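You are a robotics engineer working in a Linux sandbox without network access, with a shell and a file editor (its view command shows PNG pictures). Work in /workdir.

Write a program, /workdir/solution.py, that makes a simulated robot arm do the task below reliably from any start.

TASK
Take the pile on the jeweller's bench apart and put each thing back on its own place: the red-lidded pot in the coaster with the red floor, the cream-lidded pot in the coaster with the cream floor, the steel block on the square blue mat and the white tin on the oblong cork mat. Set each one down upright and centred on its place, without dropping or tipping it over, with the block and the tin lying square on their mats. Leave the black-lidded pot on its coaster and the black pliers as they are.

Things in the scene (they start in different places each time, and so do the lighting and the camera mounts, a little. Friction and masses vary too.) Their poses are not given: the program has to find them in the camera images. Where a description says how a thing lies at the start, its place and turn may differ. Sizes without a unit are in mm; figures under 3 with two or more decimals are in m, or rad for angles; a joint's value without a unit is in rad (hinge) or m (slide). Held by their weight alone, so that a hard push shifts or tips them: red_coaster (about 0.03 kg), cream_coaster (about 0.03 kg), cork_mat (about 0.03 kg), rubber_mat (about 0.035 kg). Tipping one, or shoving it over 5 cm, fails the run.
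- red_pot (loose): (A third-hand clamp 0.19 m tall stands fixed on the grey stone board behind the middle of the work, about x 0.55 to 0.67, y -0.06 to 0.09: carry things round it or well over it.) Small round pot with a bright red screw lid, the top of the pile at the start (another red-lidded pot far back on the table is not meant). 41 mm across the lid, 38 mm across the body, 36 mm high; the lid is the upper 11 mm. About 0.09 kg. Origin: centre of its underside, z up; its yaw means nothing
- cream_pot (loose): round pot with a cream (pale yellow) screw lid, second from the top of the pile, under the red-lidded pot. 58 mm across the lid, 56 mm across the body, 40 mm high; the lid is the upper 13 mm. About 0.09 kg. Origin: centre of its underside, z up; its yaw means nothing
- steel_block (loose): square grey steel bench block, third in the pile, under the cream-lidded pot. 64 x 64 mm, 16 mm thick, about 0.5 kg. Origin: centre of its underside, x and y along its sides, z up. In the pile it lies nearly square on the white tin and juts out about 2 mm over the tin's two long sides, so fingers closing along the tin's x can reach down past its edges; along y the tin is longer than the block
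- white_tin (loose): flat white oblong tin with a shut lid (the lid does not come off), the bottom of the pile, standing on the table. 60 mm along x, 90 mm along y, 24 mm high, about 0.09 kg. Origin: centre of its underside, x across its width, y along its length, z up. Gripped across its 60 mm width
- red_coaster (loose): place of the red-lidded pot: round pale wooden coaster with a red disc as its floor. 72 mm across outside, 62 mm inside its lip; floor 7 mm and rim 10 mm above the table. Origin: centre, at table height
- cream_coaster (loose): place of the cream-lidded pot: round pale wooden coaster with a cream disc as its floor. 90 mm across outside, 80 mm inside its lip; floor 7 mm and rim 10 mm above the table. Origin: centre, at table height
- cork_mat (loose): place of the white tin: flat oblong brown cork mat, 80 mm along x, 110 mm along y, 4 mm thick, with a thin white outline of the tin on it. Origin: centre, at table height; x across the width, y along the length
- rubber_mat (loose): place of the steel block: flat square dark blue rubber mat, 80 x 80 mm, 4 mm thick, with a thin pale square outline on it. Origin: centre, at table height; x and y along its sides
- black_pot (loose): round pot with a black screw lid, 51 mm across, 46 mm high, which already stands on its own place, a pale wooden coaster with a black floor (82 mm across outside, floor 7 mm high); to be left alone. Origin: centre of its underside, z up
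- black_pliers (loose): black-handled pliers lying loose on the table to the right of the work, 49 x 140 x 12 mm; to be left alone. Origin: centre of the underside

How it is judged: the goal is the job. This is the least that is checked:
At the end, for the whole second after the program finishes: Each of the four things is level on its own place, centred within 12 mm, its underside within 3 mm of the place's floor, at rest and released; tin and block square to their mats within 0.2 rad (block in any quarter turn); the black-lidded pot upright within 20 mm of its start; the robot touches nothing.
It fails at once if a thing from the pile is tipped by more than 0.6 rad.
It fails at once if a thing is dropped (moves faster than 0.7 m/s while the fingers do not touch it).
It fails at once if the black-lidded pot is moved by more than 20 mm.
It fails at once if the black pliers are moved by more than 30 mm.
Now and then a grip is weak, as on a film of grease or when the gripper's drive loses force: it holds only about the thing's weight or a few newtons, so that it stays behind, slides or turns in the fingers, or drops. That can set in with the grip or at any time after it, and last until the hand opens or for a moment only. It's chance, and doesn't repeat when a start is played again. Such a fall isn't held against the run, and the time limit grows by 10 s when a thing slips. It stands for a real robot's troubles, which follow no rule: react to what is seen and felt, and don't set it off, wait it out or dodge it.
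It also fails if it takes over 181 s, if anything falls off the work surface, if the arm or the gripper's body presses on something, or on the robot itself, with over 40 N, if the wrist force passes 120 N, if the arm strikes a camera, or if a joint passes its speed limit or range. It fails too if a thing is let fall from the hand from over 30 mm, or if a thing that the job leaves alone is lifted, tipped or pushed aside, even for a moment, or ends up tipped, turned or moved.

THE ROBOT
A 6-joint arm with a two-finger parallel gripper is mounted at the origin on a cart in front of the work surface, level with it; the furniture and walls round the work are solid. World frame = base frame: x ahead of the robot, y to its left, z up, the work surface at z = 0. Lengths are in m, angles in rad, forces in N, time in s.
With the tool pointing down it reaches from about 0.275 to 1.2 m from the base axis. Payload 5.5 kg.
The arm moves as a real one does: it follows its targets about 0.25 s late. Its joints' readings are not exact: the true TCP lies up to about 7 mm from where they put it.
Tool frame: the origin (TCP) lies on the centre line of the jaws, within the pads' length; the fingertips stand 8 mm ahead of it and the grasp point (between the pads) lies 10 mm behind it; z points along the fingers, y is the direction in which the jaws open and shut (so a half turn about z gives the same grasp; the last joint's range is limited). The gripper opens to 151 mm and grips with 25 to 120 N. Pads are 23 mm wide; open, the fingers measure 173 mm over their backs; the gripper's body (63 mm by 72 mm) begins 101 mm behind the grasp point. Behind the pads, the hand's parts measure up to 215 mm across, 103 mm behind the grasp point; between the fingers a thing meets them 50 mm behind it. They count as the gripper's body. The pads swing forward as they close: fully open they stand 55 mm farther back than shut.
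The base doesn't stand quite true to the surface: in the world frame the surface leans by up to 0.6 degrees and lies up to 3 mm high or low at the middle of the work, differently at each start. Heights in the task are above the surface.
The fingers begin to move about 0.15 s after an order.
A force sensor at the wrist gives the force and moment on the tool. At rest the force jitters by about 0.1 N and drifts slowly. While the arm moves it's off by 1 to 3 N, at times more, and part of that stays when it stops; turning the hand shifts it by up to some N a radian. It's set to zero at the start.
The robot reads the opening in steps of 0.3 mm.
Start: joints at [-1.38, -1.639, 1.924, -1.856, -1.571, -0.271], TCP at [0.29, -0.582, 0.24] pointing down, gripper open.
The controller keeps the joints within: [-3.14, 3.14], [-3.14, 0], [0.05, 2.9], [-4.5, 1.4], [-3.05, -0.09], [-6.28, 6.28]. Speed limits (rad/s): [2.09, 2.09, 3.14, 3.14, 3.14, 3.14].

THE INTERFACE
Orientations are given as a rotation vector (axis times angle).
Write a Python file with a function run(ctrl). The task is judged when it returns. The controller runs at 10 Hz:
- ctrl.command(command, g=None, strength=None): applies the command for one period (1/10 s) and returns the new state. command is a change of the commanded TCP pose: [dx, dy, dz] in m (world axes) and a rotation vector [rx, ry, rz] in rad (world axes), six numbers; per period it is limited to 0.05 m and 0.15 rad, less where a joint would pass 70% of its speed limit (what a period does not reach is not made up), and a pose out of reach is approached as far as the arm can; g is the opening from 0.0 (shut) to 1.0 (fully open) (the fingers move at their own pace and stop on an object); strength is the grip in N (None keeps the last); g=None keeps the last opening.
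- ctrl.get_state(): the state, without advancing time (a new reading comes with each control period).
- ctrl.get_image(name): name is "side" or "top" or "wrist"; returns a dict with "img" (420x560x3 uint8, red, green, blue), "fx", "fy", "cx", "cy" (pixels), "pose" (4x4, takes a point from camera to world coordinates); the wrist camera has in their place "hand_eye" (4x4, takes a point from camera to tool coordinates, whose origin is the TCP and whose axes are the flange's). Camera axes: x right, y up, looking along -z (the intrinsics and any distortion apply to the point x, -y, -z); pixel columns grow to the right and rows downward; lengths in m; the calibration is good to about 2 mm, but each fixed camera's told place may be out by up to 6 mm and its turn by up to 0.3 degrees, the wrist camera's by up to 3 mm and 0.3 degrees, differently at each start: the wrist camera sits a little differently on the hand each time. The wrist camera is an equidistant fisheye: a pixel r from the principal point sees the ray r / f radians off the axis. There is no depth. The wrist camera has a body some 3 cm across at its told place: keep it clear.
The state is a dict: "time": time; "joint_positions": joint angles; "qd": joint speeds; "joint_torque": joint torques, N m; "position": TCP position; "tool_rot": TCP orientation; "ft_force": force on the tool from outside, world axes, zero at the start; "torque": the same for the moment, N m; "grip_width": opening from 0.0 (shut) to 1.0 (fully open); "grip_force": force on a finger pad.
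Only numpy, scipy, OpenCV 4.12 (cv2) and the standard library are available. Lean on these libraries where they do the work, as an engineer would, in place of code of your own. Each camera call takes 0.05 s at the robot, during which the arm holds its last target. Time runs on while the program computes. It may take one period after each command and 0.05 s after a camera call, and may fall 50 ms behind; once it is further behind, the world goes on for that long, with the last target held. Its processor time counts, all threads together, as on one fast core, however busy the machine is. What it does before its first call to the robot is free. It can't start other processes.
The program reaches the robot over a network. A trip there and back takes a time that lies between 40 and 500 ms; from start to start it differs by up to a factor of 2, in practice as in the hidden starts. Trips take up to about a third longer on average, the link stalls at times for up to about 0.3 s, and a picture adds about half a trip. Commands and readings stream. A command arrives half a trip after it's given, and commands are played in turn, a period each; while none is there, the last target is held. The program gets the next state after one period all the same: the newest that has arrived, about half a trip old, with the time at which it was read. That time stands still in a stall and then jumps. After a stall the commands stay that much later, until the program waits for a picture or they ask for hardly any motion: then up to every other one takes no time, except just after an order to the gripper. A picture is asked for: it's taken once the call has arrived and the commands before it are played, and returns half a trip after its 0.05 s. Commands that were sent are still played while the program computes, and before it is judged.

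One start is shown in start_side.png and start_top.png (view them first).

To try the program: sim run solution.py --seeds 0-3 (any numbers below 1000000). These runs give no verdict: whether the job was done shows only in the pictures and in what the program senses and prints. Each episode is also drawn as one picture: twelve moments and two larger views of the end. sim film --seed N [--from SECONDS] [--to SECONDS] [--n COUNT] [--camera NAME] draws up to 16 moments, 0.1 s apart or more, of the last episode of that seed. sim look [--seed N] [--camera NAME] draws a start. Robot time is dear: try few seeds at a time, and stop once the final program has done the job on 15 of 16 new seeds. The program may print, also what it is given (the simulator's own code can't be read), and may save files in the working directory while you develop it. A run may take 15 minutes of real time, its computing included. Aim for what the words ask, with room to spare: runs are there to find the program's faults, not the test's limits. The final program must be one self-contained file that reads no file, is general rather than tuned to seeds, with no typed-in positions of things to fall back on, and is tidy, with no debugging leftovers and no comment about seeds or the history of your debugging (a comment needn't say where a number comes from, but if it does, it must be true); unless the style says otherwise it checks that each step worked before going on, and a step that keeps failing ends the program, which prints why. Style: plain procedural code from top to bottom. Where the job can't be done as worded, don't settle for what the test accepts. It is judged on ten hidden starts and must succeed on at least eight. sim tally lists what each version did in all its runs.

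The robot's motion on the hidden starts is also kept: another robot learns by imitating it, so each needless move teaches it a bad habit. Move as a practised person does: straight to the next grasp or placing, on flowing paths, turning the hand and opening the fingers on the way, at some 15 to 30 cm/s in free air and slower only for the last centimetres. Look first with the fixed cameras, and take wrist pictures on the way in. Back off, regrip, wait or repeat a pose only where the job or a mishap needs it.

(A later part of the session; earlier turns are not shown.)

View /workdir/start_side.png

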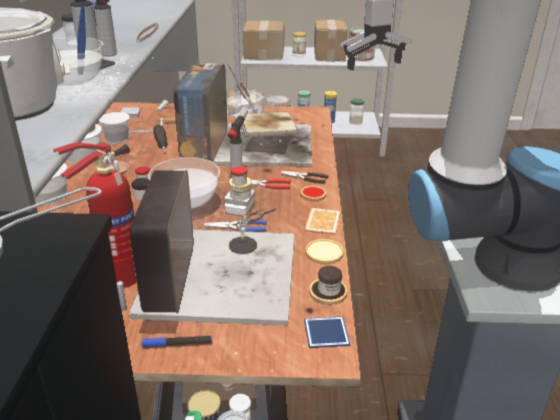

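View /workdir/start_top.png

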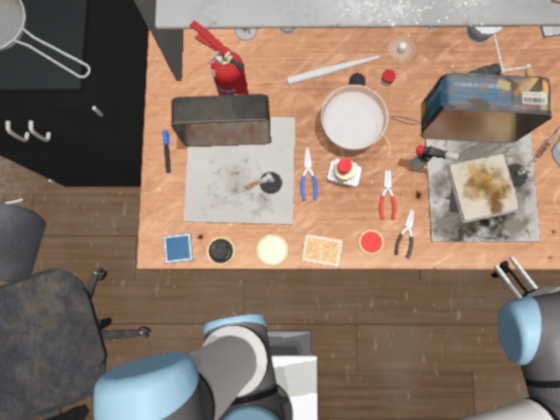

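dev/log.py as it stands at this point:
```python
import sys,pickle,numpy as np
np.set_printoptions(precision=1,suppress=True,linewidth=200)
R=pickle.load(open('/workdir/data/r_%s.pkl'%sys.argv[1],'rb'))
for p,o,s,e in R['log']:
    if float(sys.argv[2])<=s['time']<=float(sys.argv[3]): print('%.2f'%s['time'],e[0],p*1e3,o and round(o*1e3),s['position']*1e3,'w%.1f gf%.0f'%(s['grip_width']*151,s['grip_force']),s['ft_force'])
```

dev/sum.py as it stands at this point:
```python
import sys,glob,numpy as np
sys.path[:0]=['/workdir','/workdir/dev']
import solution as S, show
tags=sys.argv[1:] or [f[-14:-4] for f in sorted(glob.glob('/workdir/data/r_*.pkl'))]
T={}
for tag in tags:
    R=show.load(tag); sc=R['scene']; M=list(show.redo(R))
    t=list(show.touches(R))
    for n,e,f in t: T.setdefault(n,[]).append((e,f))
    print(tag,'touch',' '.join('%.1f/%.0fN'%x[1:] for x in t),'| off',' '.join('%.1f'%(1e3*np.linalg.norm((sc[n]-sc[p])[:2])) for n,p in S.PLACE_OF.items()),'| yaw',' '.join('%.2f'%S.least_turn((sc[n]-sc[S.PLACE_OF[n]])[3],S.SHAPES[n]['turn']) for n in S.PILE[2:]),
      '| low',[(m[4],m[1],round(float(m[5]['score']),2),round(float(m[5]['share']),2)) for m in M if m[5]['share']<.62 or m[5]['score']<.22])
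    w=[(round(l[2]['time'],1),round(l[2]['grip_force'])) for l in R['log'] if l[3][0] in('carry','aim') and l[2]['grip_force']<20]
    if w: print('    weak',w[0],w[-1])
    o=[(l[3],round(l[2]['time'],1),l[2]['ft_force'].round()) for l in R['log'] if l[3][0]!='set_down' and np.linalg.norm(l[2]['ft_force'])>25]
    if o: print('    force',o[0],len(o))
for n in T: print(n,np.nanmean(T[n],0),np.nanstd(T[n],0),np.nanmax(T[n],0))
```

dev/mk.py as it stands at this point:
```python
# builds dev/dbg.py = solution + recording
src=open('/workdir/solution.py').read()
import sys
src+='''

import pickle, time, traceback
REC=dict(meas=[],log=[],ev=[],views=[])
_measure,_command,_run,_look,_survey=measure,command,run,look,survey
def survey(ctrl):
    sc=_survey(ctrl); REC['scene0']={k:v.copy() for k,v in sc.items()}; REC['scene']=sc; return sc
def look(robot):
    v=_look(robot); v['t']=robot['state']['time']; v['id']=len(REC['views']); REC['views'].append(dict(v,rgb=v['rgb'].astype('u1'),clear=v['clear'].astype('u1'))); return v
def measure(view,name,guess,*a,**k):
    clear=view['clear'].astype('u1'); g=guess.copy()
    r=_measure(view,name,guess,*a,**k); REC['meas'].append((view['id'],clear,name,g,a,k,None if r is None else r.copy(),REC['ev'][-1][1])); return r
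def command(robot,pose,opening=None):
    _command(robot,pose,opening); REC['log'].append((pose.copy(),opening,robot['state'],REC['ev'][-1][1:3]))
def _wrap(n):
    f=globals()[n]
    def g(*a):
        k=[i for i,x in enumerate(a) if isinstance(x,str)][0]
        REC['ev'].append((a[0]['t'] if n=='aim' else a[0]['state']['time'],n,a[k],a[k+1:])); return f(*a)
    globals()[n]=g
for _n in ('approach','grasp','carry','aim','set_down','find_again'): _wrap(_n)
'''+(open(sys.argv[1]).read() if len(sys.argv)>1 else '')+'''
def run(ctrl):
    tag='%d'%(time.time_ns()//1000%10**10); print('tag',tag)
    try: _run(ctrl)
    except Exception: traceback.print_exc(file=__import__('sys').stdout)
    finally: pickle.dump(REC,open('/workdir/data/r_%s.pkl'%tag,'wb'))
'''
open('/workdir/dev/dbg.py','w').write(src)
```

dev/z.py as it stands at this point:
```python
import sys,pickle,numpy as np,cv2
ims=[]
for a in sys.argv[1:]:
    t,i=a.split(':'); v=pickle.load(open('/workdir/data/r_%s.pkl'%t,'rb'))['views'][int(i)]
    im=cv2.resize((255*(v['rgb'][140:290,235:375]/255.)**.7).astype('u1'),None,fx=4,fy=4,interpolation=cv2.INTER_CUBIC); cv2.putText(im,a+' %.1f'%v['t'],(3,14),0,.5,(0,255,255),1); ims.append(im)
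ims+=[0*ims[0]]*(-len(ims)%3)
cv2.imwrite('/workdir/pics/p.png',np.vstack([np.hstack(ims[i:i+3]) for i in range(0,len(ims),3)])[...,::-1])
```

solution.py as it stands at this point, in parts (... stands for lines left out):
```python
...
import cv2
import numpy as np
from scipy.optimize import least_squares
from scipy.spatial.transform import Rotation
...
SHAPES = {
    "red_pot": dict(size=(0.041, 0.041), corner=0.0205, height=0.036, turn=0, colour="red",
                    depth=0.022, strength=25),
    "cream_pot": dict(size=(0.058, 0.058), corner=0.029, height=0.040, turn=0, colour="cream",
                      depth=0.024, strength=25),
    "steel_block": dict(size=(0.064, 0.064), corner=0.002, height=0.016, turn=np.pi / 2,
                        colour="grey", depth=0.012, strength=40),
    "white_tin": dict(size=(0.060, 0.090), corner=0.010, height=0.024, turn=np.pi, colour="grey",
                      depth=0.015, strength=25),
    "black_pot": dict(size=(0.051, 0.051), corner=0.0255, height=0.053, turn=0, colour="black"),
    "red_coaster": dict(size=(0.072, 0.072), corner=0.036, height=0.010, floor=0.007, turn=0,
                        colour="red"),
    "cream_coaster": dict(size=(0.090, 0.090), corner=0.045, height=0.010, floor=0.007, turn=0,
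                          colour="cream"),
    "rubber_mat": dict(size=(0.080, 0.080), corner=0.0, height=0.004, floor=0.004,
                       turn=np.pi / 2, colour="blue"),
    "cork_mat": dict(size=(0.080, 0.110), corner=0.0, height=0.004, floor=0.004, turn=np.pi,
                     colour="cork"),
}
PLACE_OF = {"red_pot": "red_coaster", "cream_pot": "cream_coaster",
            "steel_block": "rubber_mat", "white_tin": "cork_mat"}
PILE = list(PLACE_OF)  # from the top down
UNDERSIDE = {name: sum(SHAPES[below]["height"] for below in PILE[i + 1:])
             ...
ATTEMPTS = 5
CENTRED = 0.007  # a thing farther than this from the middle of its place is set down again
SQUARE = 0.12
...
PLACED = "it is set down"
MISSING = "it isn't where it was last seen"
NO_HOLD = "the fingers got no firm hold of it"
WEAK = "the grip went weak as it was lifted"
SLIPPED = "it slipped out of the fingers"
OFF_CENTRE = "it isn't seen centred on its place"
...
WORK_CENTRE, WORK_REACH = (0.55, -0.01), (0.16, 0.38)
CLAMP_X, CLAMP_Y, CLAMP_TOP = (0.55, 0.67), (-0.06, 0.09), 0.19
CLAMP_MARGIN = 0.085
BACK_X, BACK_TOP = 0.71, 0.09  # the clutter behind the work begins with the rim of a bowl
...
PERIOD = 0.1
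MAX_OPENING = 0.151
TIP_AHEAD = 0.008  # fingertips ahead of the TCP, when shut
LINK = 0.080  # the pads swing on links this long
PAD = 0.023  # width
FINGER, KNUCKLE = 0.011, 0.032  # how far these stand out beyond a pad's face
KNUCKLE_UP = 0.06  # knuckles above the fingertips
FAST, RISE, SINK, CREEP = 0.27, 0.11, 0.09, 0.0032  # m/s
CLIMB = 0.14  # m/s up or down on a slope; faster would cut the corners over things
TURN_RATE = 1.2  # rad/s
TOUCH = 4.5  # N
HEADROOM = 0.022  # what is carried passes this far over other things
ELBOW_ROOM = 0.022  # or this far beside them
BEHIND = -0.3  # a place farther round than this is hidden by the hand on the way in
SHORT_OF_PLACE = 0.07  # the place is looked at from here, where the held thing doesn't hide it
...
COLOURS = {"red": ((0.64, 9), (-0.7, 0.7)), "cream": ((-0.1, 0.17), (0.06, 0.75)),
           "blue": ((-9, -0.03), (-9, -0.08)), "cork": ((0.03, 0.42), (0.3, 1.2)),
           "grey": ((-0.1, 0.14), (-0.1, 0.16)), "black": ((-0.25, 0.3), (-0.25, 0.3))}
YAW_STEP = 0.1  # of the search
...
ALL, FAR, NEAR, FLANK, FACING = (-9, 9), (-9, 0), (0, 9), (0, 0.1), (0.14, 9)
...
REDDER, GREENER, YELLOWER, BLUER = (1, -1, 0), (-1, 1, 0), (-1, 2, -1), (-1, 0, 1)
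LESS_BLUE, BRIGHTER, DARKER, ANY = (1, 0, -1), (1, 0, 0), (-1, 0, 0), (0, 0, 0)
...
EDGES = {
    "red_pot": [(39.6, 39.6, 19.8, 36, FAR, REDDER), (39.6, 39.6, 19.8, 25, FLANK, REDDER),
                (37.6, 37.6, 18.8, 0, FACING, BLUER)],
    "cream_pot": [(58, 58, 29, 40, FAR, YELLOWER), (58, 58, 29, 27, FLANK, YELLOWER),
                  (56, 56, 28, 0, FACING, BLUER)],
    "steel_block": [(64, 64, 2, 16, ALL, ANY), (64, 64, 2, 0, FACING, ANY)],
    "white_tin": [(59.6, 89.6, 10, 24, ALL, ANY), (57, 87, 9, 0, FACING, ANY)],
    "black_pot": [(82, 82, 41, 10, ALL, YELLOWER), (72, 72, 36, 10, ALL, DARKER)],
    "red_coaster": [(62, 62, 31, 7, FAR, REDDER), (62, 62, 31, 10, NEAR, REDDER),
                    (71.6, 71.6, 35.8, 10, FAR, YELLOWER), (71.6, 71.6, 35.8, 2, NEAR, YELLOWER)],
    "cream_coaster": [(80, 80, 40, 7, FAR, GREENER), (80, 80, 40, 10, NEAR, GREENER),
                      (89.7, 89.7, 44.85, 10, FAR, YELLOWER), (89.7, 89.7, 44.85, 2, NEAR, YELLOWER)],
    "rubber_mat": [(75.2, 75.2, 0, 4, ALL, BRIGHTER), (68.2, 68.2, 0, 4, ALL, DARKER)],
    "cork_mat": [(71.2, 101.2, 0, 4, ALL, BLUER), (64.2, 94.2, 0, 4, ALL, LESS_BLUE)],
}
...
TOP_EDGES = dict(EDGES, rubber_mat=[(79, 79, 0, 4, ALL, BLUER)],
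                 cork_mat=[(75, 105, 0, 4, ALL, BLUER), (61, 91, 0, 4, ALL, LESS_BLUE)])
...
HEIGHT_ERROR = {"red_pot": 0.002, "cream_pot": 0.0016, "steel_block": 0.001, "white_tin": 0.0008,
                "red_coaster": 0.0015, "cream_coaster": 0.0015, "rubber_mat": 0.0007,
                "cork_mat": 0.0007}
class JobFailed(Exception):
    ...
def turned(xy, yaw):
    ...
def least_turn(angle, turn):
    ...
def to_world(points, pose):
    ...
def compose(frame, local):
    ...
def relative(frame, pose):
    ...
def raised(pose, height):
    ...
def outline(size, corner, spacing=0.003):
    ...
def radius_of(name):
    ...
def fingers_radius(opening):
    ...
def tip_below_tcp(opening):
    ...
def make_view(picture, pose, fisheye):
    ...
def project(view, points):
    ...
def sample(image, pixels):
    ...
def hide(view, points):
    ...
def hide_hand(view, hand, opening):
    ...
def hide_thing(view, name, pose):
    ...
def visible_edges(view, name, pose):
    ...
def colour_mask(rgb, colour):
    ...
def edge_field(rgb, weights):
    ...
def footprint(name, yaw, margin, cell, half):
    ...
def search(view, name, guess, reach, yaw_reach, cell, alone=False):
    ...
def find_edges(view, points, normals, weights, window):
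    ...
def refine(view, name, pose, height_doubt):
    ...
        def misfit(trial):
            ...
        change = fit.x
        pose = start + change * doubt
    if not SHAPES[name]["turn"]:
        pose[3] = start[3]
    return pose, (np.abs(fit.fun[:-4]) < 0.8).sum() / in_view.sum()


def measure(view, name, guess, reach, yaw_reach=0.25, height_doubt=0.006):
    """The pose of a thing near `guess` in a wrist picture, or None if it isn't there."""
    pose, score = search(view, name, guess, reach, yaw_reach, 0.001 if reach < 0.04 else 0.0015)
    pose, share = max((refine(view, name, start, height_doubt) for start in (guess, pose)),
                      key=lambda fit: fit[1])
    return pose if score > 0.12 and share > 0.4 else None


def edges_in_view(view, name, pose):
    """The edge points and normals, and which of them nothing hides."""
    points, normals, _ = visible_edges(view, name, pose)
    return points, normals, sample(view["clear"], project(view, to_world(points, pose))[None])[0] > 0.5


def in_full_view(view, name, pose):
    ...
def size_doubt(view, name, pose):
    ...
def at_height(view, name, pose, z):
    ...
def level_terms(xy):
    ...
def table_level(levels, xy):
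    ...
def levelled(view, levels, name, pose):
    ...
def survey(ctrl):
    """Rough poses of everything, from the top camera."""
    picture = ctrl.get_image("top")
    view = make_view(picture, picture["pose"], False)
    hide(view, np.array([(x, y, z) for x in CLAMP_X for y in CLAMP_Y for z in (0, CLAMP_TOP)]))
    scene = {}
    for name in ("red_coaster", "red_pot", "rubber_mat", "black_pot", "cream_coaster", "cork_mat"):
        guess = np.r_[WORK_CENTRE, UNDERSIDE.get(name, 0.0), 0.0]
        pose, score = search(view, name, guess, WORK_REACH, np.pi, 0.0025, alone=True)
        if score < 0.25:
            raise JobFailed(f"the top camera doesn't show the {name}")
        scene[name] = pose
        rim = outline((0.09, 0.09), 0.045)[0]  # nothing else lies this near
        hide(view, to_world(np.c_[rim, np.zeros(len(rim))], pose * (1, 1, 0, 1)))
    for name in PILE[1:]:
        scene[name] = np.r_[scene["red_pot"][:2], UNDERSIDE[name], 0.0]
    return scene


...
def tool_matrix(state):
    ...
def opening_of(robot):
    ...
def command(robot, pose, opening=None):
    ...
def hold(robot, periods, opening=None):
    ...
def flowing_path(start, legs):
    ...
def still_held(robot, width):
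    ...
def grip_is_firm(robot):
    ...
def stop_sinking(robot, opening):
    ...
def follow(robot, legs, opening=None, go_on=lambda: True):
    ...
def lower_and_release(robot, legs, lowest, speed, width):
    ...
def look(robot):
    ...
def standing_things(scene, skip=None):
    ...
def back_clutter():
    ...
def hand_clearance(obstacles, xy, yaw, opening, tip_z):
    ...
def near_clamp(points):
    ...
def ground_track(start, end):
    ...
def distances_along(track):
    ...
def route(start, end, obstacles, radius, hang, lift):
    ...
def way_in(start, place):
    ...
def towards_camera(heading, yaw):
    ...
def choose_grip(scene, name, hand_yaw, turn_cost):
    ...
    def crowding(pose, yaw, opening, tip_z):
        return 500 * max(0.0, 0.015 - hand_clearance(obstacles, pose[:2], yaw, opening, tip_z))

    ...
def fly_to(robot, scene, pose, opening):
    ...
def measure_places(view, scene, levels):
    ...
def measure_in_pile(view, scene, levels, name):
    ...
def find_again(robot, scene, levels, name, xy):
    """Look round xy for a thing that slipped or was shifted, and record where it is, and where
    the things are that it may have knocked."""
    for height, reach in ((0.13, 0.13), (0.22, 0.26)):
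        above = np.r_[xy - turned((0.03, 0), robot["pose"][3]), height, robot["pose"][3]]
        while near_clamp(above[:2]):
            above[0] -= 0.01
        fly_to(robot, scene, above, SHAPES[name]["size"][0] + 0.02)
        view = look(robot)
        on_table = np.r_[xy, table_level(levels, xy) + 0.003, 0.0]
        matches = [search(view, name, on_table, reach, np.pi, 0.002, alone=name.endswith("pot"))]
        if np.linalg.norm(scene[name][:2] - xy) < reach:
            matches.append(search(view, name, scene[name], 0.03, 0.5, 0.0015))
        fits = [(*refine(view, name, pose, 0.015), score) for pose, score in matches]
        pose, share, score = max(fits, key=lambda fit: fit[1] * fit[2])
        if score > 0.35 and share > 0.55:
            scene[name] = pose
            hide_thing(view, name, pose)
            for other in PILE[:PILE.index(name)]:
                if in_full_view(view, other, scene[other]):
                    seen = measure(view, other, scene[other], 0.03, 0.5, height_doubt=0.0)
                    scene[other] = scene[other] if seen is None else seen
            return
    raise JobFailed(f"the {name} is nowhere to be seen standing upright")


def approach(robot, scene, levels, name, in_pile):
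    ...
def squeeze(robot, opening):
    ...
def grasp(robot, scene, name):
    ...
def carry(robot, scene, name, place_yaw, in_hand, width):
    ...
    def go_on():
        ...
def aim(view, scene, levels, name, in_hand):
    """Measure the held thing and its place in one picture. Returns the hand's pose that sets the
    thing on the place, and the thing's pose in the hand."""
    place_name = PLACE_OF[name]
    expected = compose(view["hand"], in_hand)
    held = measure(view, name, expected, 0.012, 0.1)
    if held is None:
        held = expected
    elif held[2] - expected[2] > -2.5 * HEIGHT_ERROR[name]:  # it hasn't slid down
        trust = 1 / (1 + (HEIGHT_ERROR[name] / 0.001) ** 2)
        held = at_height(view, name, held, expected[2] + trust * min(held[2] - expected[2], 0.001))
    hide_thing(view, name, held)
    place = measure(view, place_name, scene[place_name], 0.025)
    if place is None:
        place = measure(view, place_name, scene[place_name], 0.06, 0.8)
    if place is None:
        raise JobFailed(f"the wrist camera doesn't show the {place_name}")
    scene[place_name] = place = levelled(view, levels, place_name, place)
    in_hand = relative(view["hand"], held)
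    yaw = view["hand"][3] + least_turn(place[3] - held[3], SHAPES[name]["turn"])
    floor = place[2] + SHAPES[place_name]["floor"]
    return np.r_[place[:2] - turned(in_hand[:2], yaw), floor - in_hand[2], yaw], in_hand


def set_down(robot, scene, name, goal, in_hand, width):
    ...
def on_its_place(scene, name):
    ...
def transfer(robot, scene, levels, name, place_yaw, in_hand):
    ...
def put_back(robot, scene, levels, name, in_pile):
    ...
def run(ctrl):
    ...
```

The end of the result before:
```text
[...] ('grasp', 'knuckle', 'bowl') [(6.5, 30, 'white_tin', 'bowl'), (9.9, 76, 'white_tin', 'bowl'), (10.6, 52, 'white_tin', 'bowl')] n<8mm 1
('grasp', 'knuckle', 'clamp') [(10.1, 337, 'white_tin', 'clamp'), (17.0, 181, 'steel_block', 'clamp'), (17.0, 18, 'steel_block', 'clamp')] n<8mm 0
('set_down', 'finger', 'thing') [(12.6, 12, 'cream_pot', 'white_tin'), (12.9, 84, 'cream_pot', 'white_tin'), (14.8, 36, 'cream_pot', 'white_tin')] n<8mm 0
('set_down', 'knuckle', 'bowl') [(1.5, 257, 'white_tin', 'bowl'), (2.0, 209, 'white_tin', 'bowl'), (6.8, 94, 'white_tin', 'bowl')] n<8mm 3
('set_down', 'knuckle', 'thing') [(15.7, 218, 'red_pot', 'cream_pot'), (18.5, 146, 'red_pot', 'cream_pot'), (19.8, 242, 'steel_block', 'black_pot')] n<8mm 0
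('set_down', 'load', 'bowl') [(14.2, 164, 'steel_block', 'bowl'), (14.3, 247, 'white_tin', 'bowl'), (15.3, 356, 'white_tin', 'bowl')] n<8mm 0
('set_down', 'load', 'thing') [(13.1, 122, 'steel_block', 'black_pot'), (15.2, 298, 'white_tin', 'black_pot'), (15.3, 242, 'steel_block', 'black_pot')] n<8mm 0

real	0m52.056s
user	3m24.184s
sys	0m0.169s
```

```bash
cd /workdir; sed -i 's/500 \* max(0.0, 0.015/800 * max(0.0, 0.015/' solution.py; cat > dev/inject.py <<'E'
_carry=carry; _done=set()
def carry(robot,scene,name,yaw,in_hand,width):
    ok=_carry(robot,scene,name,yaw,in_hand,width)
    if ok and name not in _done and robot['pose'][2]+in_hand[2]<0.05:
        _done.add(name); p=robot['pose']; hold(robot,3)
        z=scene[PLACE_OF[name]][2]-in_hand[2]
        follow(robot,[(np.r_[p[:2],z+0.016,p[3]+0.5],0.05)]); hold(robot,4); hold(robot,8,width+0.03)
        follow(robot,[(raised(robot['pose'],0.05),0.1)]); hold(robot,3); hold(robot,8,0.0); print('injected',name)
        return False
    return ok
E
mv data/r_* data/old/; python3 dev/mk.py dev/inject.py; sim run dev/dbg.py --seeds 11,15,16 | grep -v drawn; python3 dev/sum.py
```

```text
seed 11: ran (61.07 s, 1.62 s of it while the program computed)
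  peaks (forces smoothed over 0.04 s; joint_speed as a share of its limit): {'wrist_N': 32.89, 'joint_speed': 0.29}
  printed:
    tag 150998994
    red_pot: the grip went weak as it was lifted
    injected steel_block
    steel_block: it slipped out of the fingers
    All four things are on their places.
seed 15: ran (82.95 s, 1.73 s of it while the program computed)
  peaks (forces smoothed over 0.04 s; joint_speed as a share of its limit): {'wrist_N': 42.36, 'joint_speed': 0.39}
  printed:
    tag 151001064
    injected red_pot
    red_pot: it slipped out of the fingers
    cream_pot: the grip went weak as it was lifted
    injected steel_block
    steel_block: it slipped out of the fingers
    injected white_tin
    white_tin: it slipped out of the fingers
    All four things are on their places.
seed 16: ran (72.99 s, 1.43 s of it while the program computed)
  peaks (forces smoothed over 0.04 s; joint_speed as a share of its limit): {'wrist_N': 54.31, 'joint_speed': 0.34}
  printed:
    tag 151073599
    injected red_pot
    red_pot: it slipped out of the fingers
    injected steel_block
    steel_block: it slipped out of the fingers
    All four things are on their places.
3 run
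Traceback (most recent call last):
  File "/workdir/dev/sum.py", line 7, in <module>
    R=show.load(tag); sc=R['scene']; M=list(show.redo(R))
  File "/workdir/dev/show.py", line 5, in load
    def load(tag): return pickle.load(open('/workdir/data/r_%s.pkl'%tag,'rb'))
                                      ~~~~^^^^^^^^^^^^^^^^^^^^^^^^^^^^^^^^^^^
FileNotFoundError: [Errno 2] No such file or directory: '/workdir/data/r__150998994.pkl'
```

```bash
cd /workdir; for f in data/r_?????????.pkl; do mv $f ${f/r_/r_0}; done; sed -i "s/tag='%d'/tag='%010d'/" dev/mk.py; python3 dev/sum.py; cat > dev/fa.py <<'E'
import sys,glob,numpy as np,cv2
sys.path[:0]=['/workdir','/workdir/dev']
import solution as S, show
ims=[]
for f in sorted(glob.glob('/workdir/data/r_*.pkl')):
    R=show.load(f[-14:-4])
    for e in R['ev']:
        if e[1]=='find_again':
            v=[v for v in R['views'] if v['t']>e[0]][0]; v=dict(v,rgb=v['rgb'].astype('f4'),clear=v['clear'].astype('f4')); n=e[2]; xy=e[3][0]
            g=np.r_[xy,R['scene'][S.PLACE_OF[n]][2]+.003,0]; al=n.endswith('pot')
            p,s=S.search(v,n,g,.13,np.pi,.002,alone=al); q,sh=S.refine(v,n,p,.015)
            im=v['rgb'].astype('u1')
            for u in S.project(v,S.to_world(S.visible_edges(v,n,q)[0],q)): cv2.circle(im,tuple(u.round().astype(int).tolist()),1,(0,255,0),-1)
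            S.hide_thing(v,n,q); p2,s2=S.search(v,n,g,.13,np.pi,.002,alone=al); sh2=S.refine(v,n,p2,.015)[1]
            print(n,q*1e3,'%.2f %.2f | decoy'%(s,sh),p2*1e3,'%.2f %.2f'%(s2,sh2)); ims.append(im[:320])
ims+=[0*ims[0]]*(-len(ims)%3)
cv2.imwrite('/workdir/pics/p.png',np.vstack([np.hstack(ims[i:i+3]) for i in range(0,len(ims),3)])[...,::-1])
E
python3 dev/fa.py
```

View /workdir/pics/p.png

```text
0150998994 touch -0.7/17N -0.3/19N -2.4/16N -2.5/13N | off 1.0 0.9 2.0 0.9 | yaw 0.02 0.02 | low []
    weak (5.9, 11) (53.6, 18)
    force (('carry', 'steel_block'), 31.8, array([ 0.,  2., 27.])) 11
0151001064 touch 5.1/25N -1.1/24N 2.6/24N 0.6/10N | off 3.4 1.4 0.2 0.5 | yaw -0.01 0.01 | low [('aim', 'red_pot', 0.47, 0.58)]
    weak (9.5, 0) (69.9, 0)
    force (('grasp', 'cream_pot'), 27.7, array([-6.,  4., 26.])) 10
0151073599 touch -1.0/13N 5.6/51N -1.9/16N -0.4/13N | off 0.9 2.9 2.2 0.7 | yaw 0.02 -0.00 | low []
    weak (12.0, 0) (47.2, 0)
    force (('carry', 'steel_block'), 52.4, array([-11.,   0.,  25.])) 3
red_pot [ 1.1 18.2] [2.8 4.9] [ 5.1 24.8]
cream_pot [ 1.4 31.7] [ 3.  13.9] [ 5.6 51.2]
steel_block [-0.6 18.5] [2.2 3.7] [ 2.6 23.8]
white_tin [-0.8 12.2] [1.3 1.5] [ 0.6 13.4]
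steel_block [ 458.  -218.3   -1.8  288.7] 0.83 0.89 | decoy [ 463.7 -292.6    1.3    0. ] 0.60 1.00
red_pot [ 455.1 -101.6    2.2    0. ] 0.84 1.00 | decoy [439.7 -54.4   2.7   0. ] 0.46 0.45
steel_block [ 511.3 -304.1    0.7 -762.4] 0.78 0.94 | decoy [ 574.8 -258.     2.2 -600. ] 0.61 0.66
white_tin [ 509.4 -212.1    1.5  678.3] 0.86 1.00 | decoy [ 442.5 -338.     2.8  100. ] 0.53 0.47
red_pot [ 502.7 -208.6    6.8    0. ] 0.91 0.94 | decoy [ 527.6 -275.5    9.6    0. ] 0.39 0.50
steel_block [459.8 169.    5.6 366.8] 0.82 0.96 | decoy [555.2 186.4   7.9   0. ] 0.59 0.43
```

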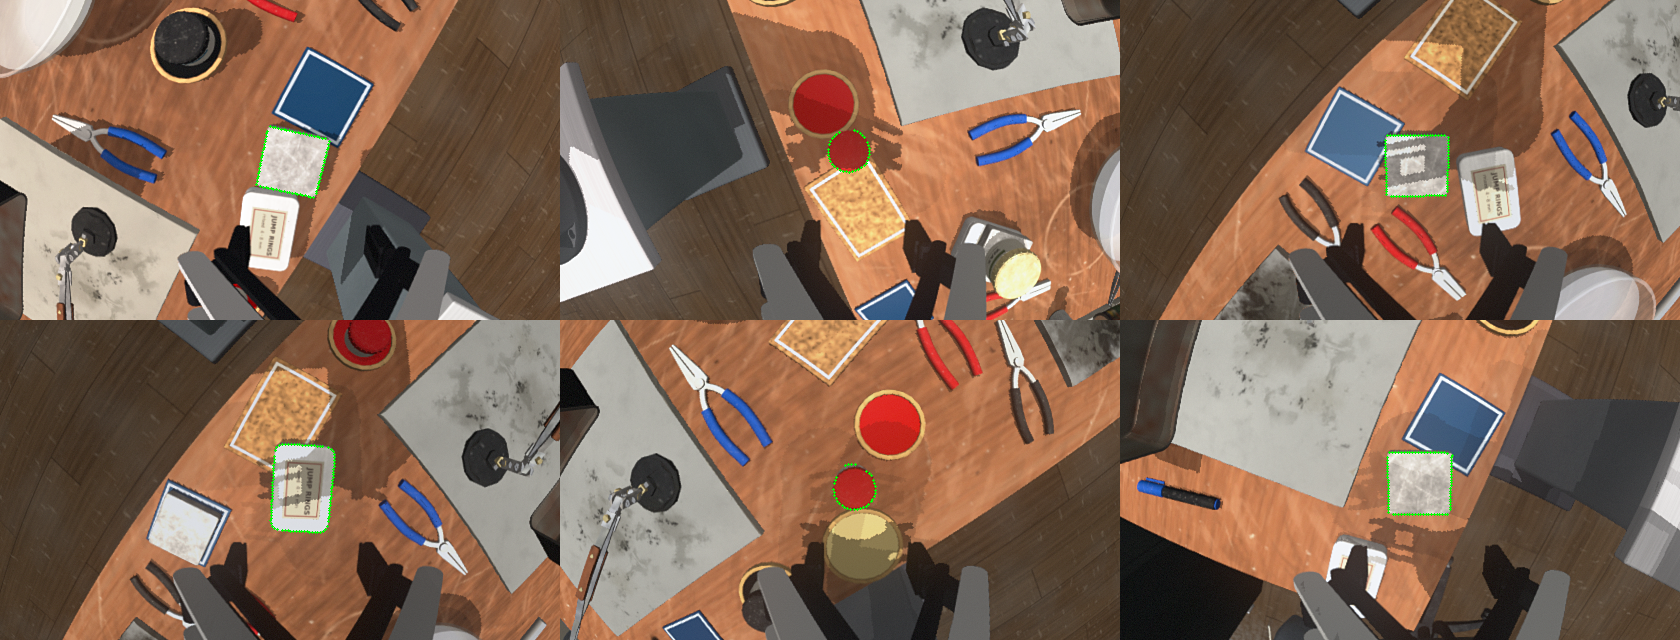

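```bash
cd /workdir; python3 dev/show.py 0151073599 | cut -c1-200; python3 dev/log.py 0151073599 26 33|cut -c1-140 | awk 'NR%2==0'
```

View /workdir/pics/p.png

```text
  5.1 approach  red_pot       (array([ 6.8, 10.6,  1.8,  0. ]), array([489.3, 295.6,  81.8,   0. ])) 0.81 0.94
  5.1 approach  rubber_mat    (array([  4. ,   5. ,   4.2, -37.9]), array([ 446.5,  100. ,    4.2, -137.9])) 0.81 1.00
 17.9 approach  red_pot       (array([-0.4,  0.4, -1.5,  0. ]), array([ 502.3, -208.2,    5.3,    0. ])) 0.95 0.92
 21.3 aim       red_pot       (array([-0.4, -0.7, -1. ,  0. ]), array([ 513.7, -238.9,   38.5,   -0. ])) 0.61 1.00
 21.3 aim       red_coaster   (array([2.3, 4.4, 7.5, 0. ]), array([ 532.3, -273.1,    7.5,    0. ])) 0.69 0.98
 24.4 set_down  red_pot       (array([ 0.7, -0.5,  0. ,  0. ]), array([ 532.9, -273.7,   13.6,   -0. ])) 0.79 0.86
 28.3 approach  cream_pot     (array([-0.4,  4.1,  1.4,  0. ]), array([489.1, 299.3,  44.5,   0. ])) 0.59 0.68
 33.2 aim       cream_pot     (array([ 7. , -3.1,  3.5,  0. ]), array([ 447.1, -111.8,   78.4,   -0.1])) 0.51 0.74
 33.2 aim       cream_coaster (array([2.7, 3.1, 7.3, 0. ]), array([ 437.7, -176.9,    7.3,    0. ])) 0.62 0.89
 35.5 set_down  cream_pot     (array([-2.9, -0.3,  0. ,  0. ]), array([ 434.7, -177.2,   13.4,   -0.1])) 0.66 0.77
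 38.9 approach  steel_block   (array([-1.9,  1.6,  2.7, 47.3]), array([489.8, 299.6,  30.2,  47.3])) 0.71 0.98
 50.6 approach  steel_block   (array([ 0.6, -0.4,  1.6, -1.7]), array([460.4, 168.6,   7.2, 364.8])) 0.84 0.70
 54.1 aim       steel_block   (array([ -0.9,   1.6,  -4.5, -13.6]), array([ 452.4,  140. ,   39. , -147.7])) 0.61 0.84
 54.1 aim       rubber_mat    (array([ 3. ,  0.9,  0.9, -3.6]), array([ 449.5,  100.9,    5. , -141.4])) 0.60 1.00
 57.5 set_down  steel_block   (array([ 0.4, -2.2,  0. , 18. ]), array([ 450. ,   98.7,    8.9, -123.2])) 0.84 1.00
 60.5 approach  white_tin     (array([-1.5, -6.2,  1. , 77.3]), array([488.1, 293.9,   5.4,  77.3])) 0.86 0.99
 66.2 aim       white_tin     (array([ 0.7, -0.2,  0.1, -2.7]), array([ 596.8, -242.5,   71.7,  297. ])) 0.68 0.99
 66.2 aim       cork_mat      (array([  2. ,   0.6,   8.7, -12.2]), array([ 652. , -289.4,    8.7,  287.8])) 0.51 1.00
 70.3 set_down  white_tin     (array([ 0.6, -0.3,  0. , -4.5]), array([ 652.7, -289.7,   12.5,  283.1])) 0.83 0.96
[(0.0, 'approach'), (5.1, 'grasp'), (7.0, 'carry'), (14.8, 'find_again'), (16.4, 'approach'), (17.9, 'grasp'), (19.8, 'carry'), (21.3, 'aim'), (21.3, 'set_down'), (24.4, 'approach'), (28.3, 'grasp'), 
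red_pot touch-goal -1.0 mm peak 13 N
cream_pot touch-goal 5.6 mm peak 51 N
steel_block touch-goal -1.9 mm peak 16 N
white_tin touch-goal -0.4 mm peak 13 N
26.17 approach [ 460.1  -46.9  101.9 -609. ] 78 [ 476.  -138.9   96.1] w77.9 gf0 [ 0.4 -0.1 -0.1]
26.37 approach [ 460.     6.1  105.5 -609. ] 78 [466.2 -88.5  99.4] w77.9 gf0 [ 0.7  0.8 -2.1]
26.57 approach [ 460.    59.2  109.  -609. ] 78 [462.9 -36.6 102.7] w77.9 gf0 [-0.1  1.3  0. ]
26.77 approach [ 460.7  112.2  112.6 -609. ] 78 [462.1  16.  106.2] w77.9 gf0 [ 0.2 -0.1  0.5]
26.97 approach [ 464.9  164.8  116.  -609. ] 78 [462.1  68.7 109.8] w77.9 gf0 [-1.1 -1.2  0.2]
27.17 approach [ 473.7  217.   118.3 -609. ] 78 [463.9 121.2 113.4] w77.9 gf0 [ 0.1 -0.6 -0.6]
27.35 approach [ 483.2  264.   119.  -609. ] 78 [468.6 169.  116.4] w77.9 gf0 [-2.8 -0.3  0.1]
27.57 approach [ 488.5  290.   119.1 -609. ] 78 [477.4 223.8 118.6] w77.9 gf0 [ 0.2 -0.6  2.1]
27.77 approach [ 489.5  295.2  119.1 -609. ] 78 [484.5 264.3 119.3] w77.9 gf0 [0.3 1.3 0.2]
27.96 approach [ 489.5  295.2  119.1 -609. ] None [488.  285.4 119.2] w77.9 gf0 [ 0.4  1.  -0.3]
28.56 grasp [ 489.5  295.3  118.8 -609. ] None [489.5 295.1 119.1] w77.9 gf0 [-0.3 -0.3  0. ]
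28.77 grasp [ 489.2  296.7  114.7 -609. ] None [489.5 295.2 119. ] w77.9 gf0 [-0.1 -0.2  0.2]
28.95 grasp [ 488.8  298.7  103.  -609. ] None [489.4 295.8 117.5] w77.9 gf0 [ 0.5 -0.6  0.1]
29.17 grasp [ 488.7  299.5   86.9 -609. ] 78 [489.2 297.4 110.7] w77.9 gf0 [-0.2  0.5  1.1]
29.37 grasp [ 488.7  299.5   71.9 -609. ] 78 [489.  298.8  98.3] w77.9 gf0 [ 0.2 -0.   0.2]
29.57 grasp [ 488.7  299.5   63.5 -609. ] 78 [488.8 299.3  83.3] w77.9 gf0 [-0.4  0.3 -1. ]
29.77 grasp [ 488.7  299.5   61.9 -609. ] 78 [488.7 299.4  70.9] w77.9 gf0 [-0.5 -0.6 -0.3]
29.96 grasp [ 488.7  299.5   61.9 -609. ] 0.0 [488.6 299.5  64.7] w77.9 gf0 [ 0.3 -0.5  0.3]
30.17 grasp [ 488.7  299.5   61.9 -609. ] None [488.6 299.5  62.5] w58.4 gf1 [-0.6 -0.9  0.3]
30.37 carry [ 488.7  299.5   62.3 -609. ] None [489.2 299.6  62.6] w56.4 gf25 [-2.6 -1.2 10.4]
30.57 carry [ 488.6  298.7   67.7 -609. ] None [489.2 299.6  62.7] w56.4 gf25 [-0.7 -0.6  6.8]
30.77 carry [ 487.1  286.1   78.4 -609. ] None [488.5 299.2  64.2] w56.4 gf26 [-0.5 -0.  -0.4]
30.97 carry [ 482.8  250.    85.7 -609. ] None [488.  294.1  71.2] w56.4 gf26 [-0.   0.4 -0.3]
31.17 carry [ 476.9  199.9   88.1 -609. ] None [485.9 273.5  80. ] w56.4 gf26 [ 0.8  0.6 -0. ]
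31.35 carry [ 470.8  148.2   89.9 -609. ] None [482.4 238.4  85.3] w56.4 gf26 [-0.8  1.5  0.4]
31.57 carry [ 464.7   96.6   91.7 -609. ] None [476.7 186.4  88.6] w56.4 gf26 [-1.  -0.4 -1.6]
31.77 carry [ 458.6   44.9   93.2 -609. ] None [470.9 135.5  90.6] w56.4 gf26 [-0.4 -0.  -2.3]
31.97 carry [ 452.5   -6.8   94.  -609. ] None [464.9  84.1  92.2] w56.4 gf26 [-0.7 -0.7  0.9]
32.17 carry [ 446.5  -57.6   94.1 -609. ] None [458.9  32.6  93.4] w56.4 gf26 [ 1.5  0.4 -0.4]
32.37 carry [ 442.   -95.4   94.1 -609. ] None [452.8 -18.5  93.9] w56.4 gf26 [ 0.6 -0.4 -1.4]
32.57 carry [ 440.4 -109.3   94.1 -609. ] None [447.1 -63.8  94. ] w56.4 gf26 [-1.4  0.2  0.5]
32.76 carry [ 440.3 -110.2   94.1 -609. ] None [443.  -92.7  94.1] w57.3 gf5 [-0.7 -1.   0.5]
32.95 carry [ 440.3 -110.2   94.1 -609. ] None [ 441.  -105.4   94.1] w56.2 gf30 [-0.1 -0.8 -1. ]
```

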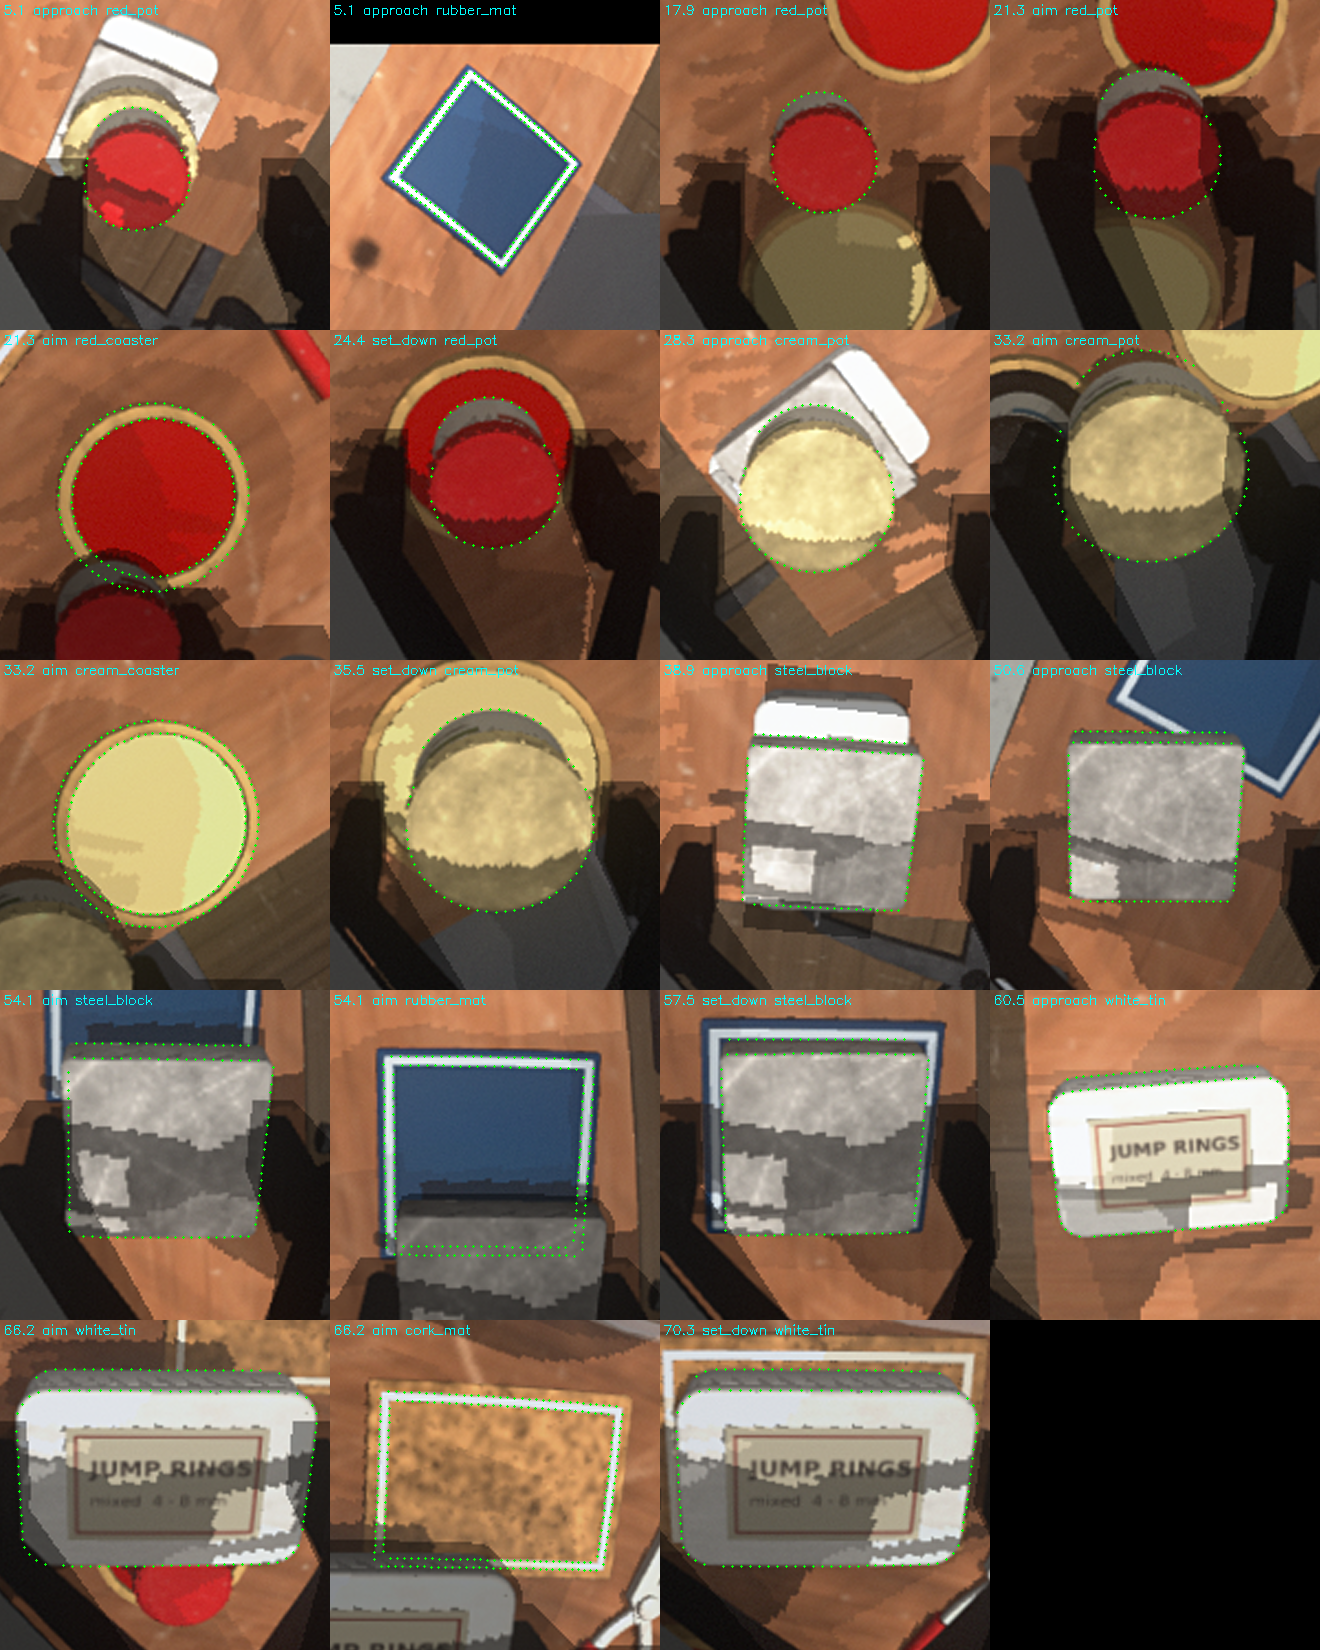

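```bash
cd /workdir; python3 - <<'E'
s=open('solution.py').read()
def rep(a,b):
    global s
    assert s.count(a)==1,(a,s.count(a)); s=s.replace(a,b)
def between(a,b,new):
    global s
    i=s.index(a); j=s.index(b,i) if b else len(s); s=s[:i]+new+s[j:]
between("def measure(","def edges_in_view(",'''def measure(view, name, guess, reach, yaw_reach=0.25, height_doubt=0.006, drops=()):
    """The pose of a thing near `guess`, or one of `drops` below it, in a wrist picture.
    None if it isn't there."""
    pose, score = search(view, name, guess, reach, yaw_reach, 0.001 if reach < 0.04 else 0.0015)
    starts = [guess, pose] + [raised(guess, -drop) for drop in drops]
    pose, share = max((refine(view, name, start, height_doubt) for start in starts),
                      key=lambda fit: fit[1])
    return pose if score > 0.12 and share > 0.4 else None


def has_its_colour(view, name, pose):
    shape = SHAPES[name]
    ring = 0.8 * outline(shape["size"], shape["corner"])[0]
    pixels = project(view, to_world(np.c_[ring, np.full(len(ring), shape["height"])], pose))
    return colour_mask(sample(view["rgb"], pixels[None]), shape["colour"]).mean() > 0.5


''')
rep("held = measure(view, name, expected, 0.012, 0.1)","held = measure(view, name, expected, 0.012, 0.1, drops=(0.005, 0.01, 0.015))")
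between("        on_table = np.r_[xy,","            scene[name] = pose\n            hide_thing",'''        matches = []
        if np.linalg.norm(scene[name][:2] - xy) < reach:  # it may have stayed behind
            matches.append(search(view, name, scene[name], 0.03, 0.5, 0.0015))
        elsewhere = dict(view, clear=view["clear"].copy())
        if name == "steel_block":  # which the tin could pass for
            hide_thing(elsewhere, "white_tin", scene["white_tin"])
        on_table = np.r_[xy, table_level(levels, xy) + 0.003, 0.0]
        matches.append(search(elsewhere, name, on_table, reach, np.pi, 0.002, alone=name.endswith("pot")))
        fits = [(*refine(view, name, pose, 0.015), score) for pose, score in matches]
        pose, share, score = max(fits, key=lambda fit: fit[1] * fit[2])
        if score > 0.35 and share > 0.55 and has_its_colour(view, name, pose):
''')
open('solution.py','w').write(s)
E
cat > dev/l.py <<'E'
import sys,glob,numpy as np
sys.path[:0]=['/workdir','/workdir/dev']
import solution as S, show
for f in sorted(glob.glob('/workdir/data/r_*.pkl')+glob.glob('/workdir/data/old/r_9*.pkl')):
    import pickle; R=pickle.load(open(f,'rb')); out=[]
    for v,n,g,r,st,info,_ in show.redo(R):
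        if st=='aim' and n in S.PILE:
            r2=S.measure(v,n,g.copy(),.012,.1,drops=(.005,.01,.015)); out.append('%s %s%s'%(n[:3],(S.relative(v['hand'],r2)-S.relative(v['hand'],g))[:3]*1e3,'' if np.abs(r-r2)[:3].max()<.0015 else '*'))
        if st=='approach' and n in S.PILE and not S.has_its_colour(v,n,r): out.append('COLOUR '+n)
    print(f[-14:-4],*out)
E
python3 dev/l.py
```

```text
9423879463 red [ 0.1 -1.4 -0.6] cre [-0.5 -1.3 -1.4] ste [ 0.4 -1.2 -0.5] whi [ 0.5 -0.8  0.3]
9483672427 red [ 0.2 -0.5 -0.8] cre [-1.4 -0.2 -0.4] ste [ 0.5 -0.5 -0.6] whi [ 0.5 -0.1  0.1]
9483673689 red [-1.1 -2.1 -2.4] cre [-1.1 -2.2 -1.7] ste [-0.9 -1.7  0.5] whi [-0.3 -1.8 -0.4]
9483690941 red [-0.5 -2.2 -1.6] cre [-0.8 -1.8 -0.9] ste [ 0.3 -1.5 -0.4] whi [-0.5 -1.2 -0.3]
9483738825 red [ 0.2 -0.3 -1.3] cre [-0.6 -0.7 -1.1] ste [ 0.7 -0.1 -0.6] whi [ 0.2  0.2 -0.6]
9703906543 red [-1.1 -2.1 -1.9] cre [-0.7 -2.1 -0.6] ste [-0.4 -2.3 -0.1] whi [ 0.4 -1.8  0.7]
9764452326 red [-0.3 -1.2 -0.6] cre [-0.1 -1.2 -0.8] ste [ 0.1 -1.1 -0.9] whi [ 0.5 -0.6  0.1]
9764453434
9764508706 red [-0.5 -2.  -0.7] cre [-1.4 -2.3 -1.9] ste [-0.7 -1.6 -6.7] whi [-0.6 -1.7 -0.3]
9764565536 red [ 0.3  1.  -0.2] cre [-0.7  1.2 -1.3] ste [0.2 1.7 0.2] whi [-0.1  1.2 -0.4]
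9783863370 red [-1.3 -2.4 -1.7] cre [-1.4 -2.3 -1.3] ste [ 0.8 -2.8 -0.7] whi [ 0.7 -2.4 -0.9]
9818742026 red [-0.5 -1.7 -2. ] cre [-0.7 -2.1 -2.9] ste [-0.3 -1.2 -1. ] whi [-0.1 -0.9 -0.7]
0150998994 red [-0.4 -2.7 -0.6] cre [ 0.3 -2.8  0.2] ste [-1.1 -2.8 -3.3] whi [ 0.8 -1.5  1.6]
0151001064 red [-3.1  1.9 -4.3] cre [-1.3  1.5 -1.4] ste [ 0.3  1.8 -1.1] whi [ 0.1  2.  -0.9]
0151073599 red [ 0.1 -0.8 -1. ] cre [ 0.3 -0.3 -7.7]* ste [-1.5 -1.1 -4.5] whi [ 0.6 -0.4  0.1]
```

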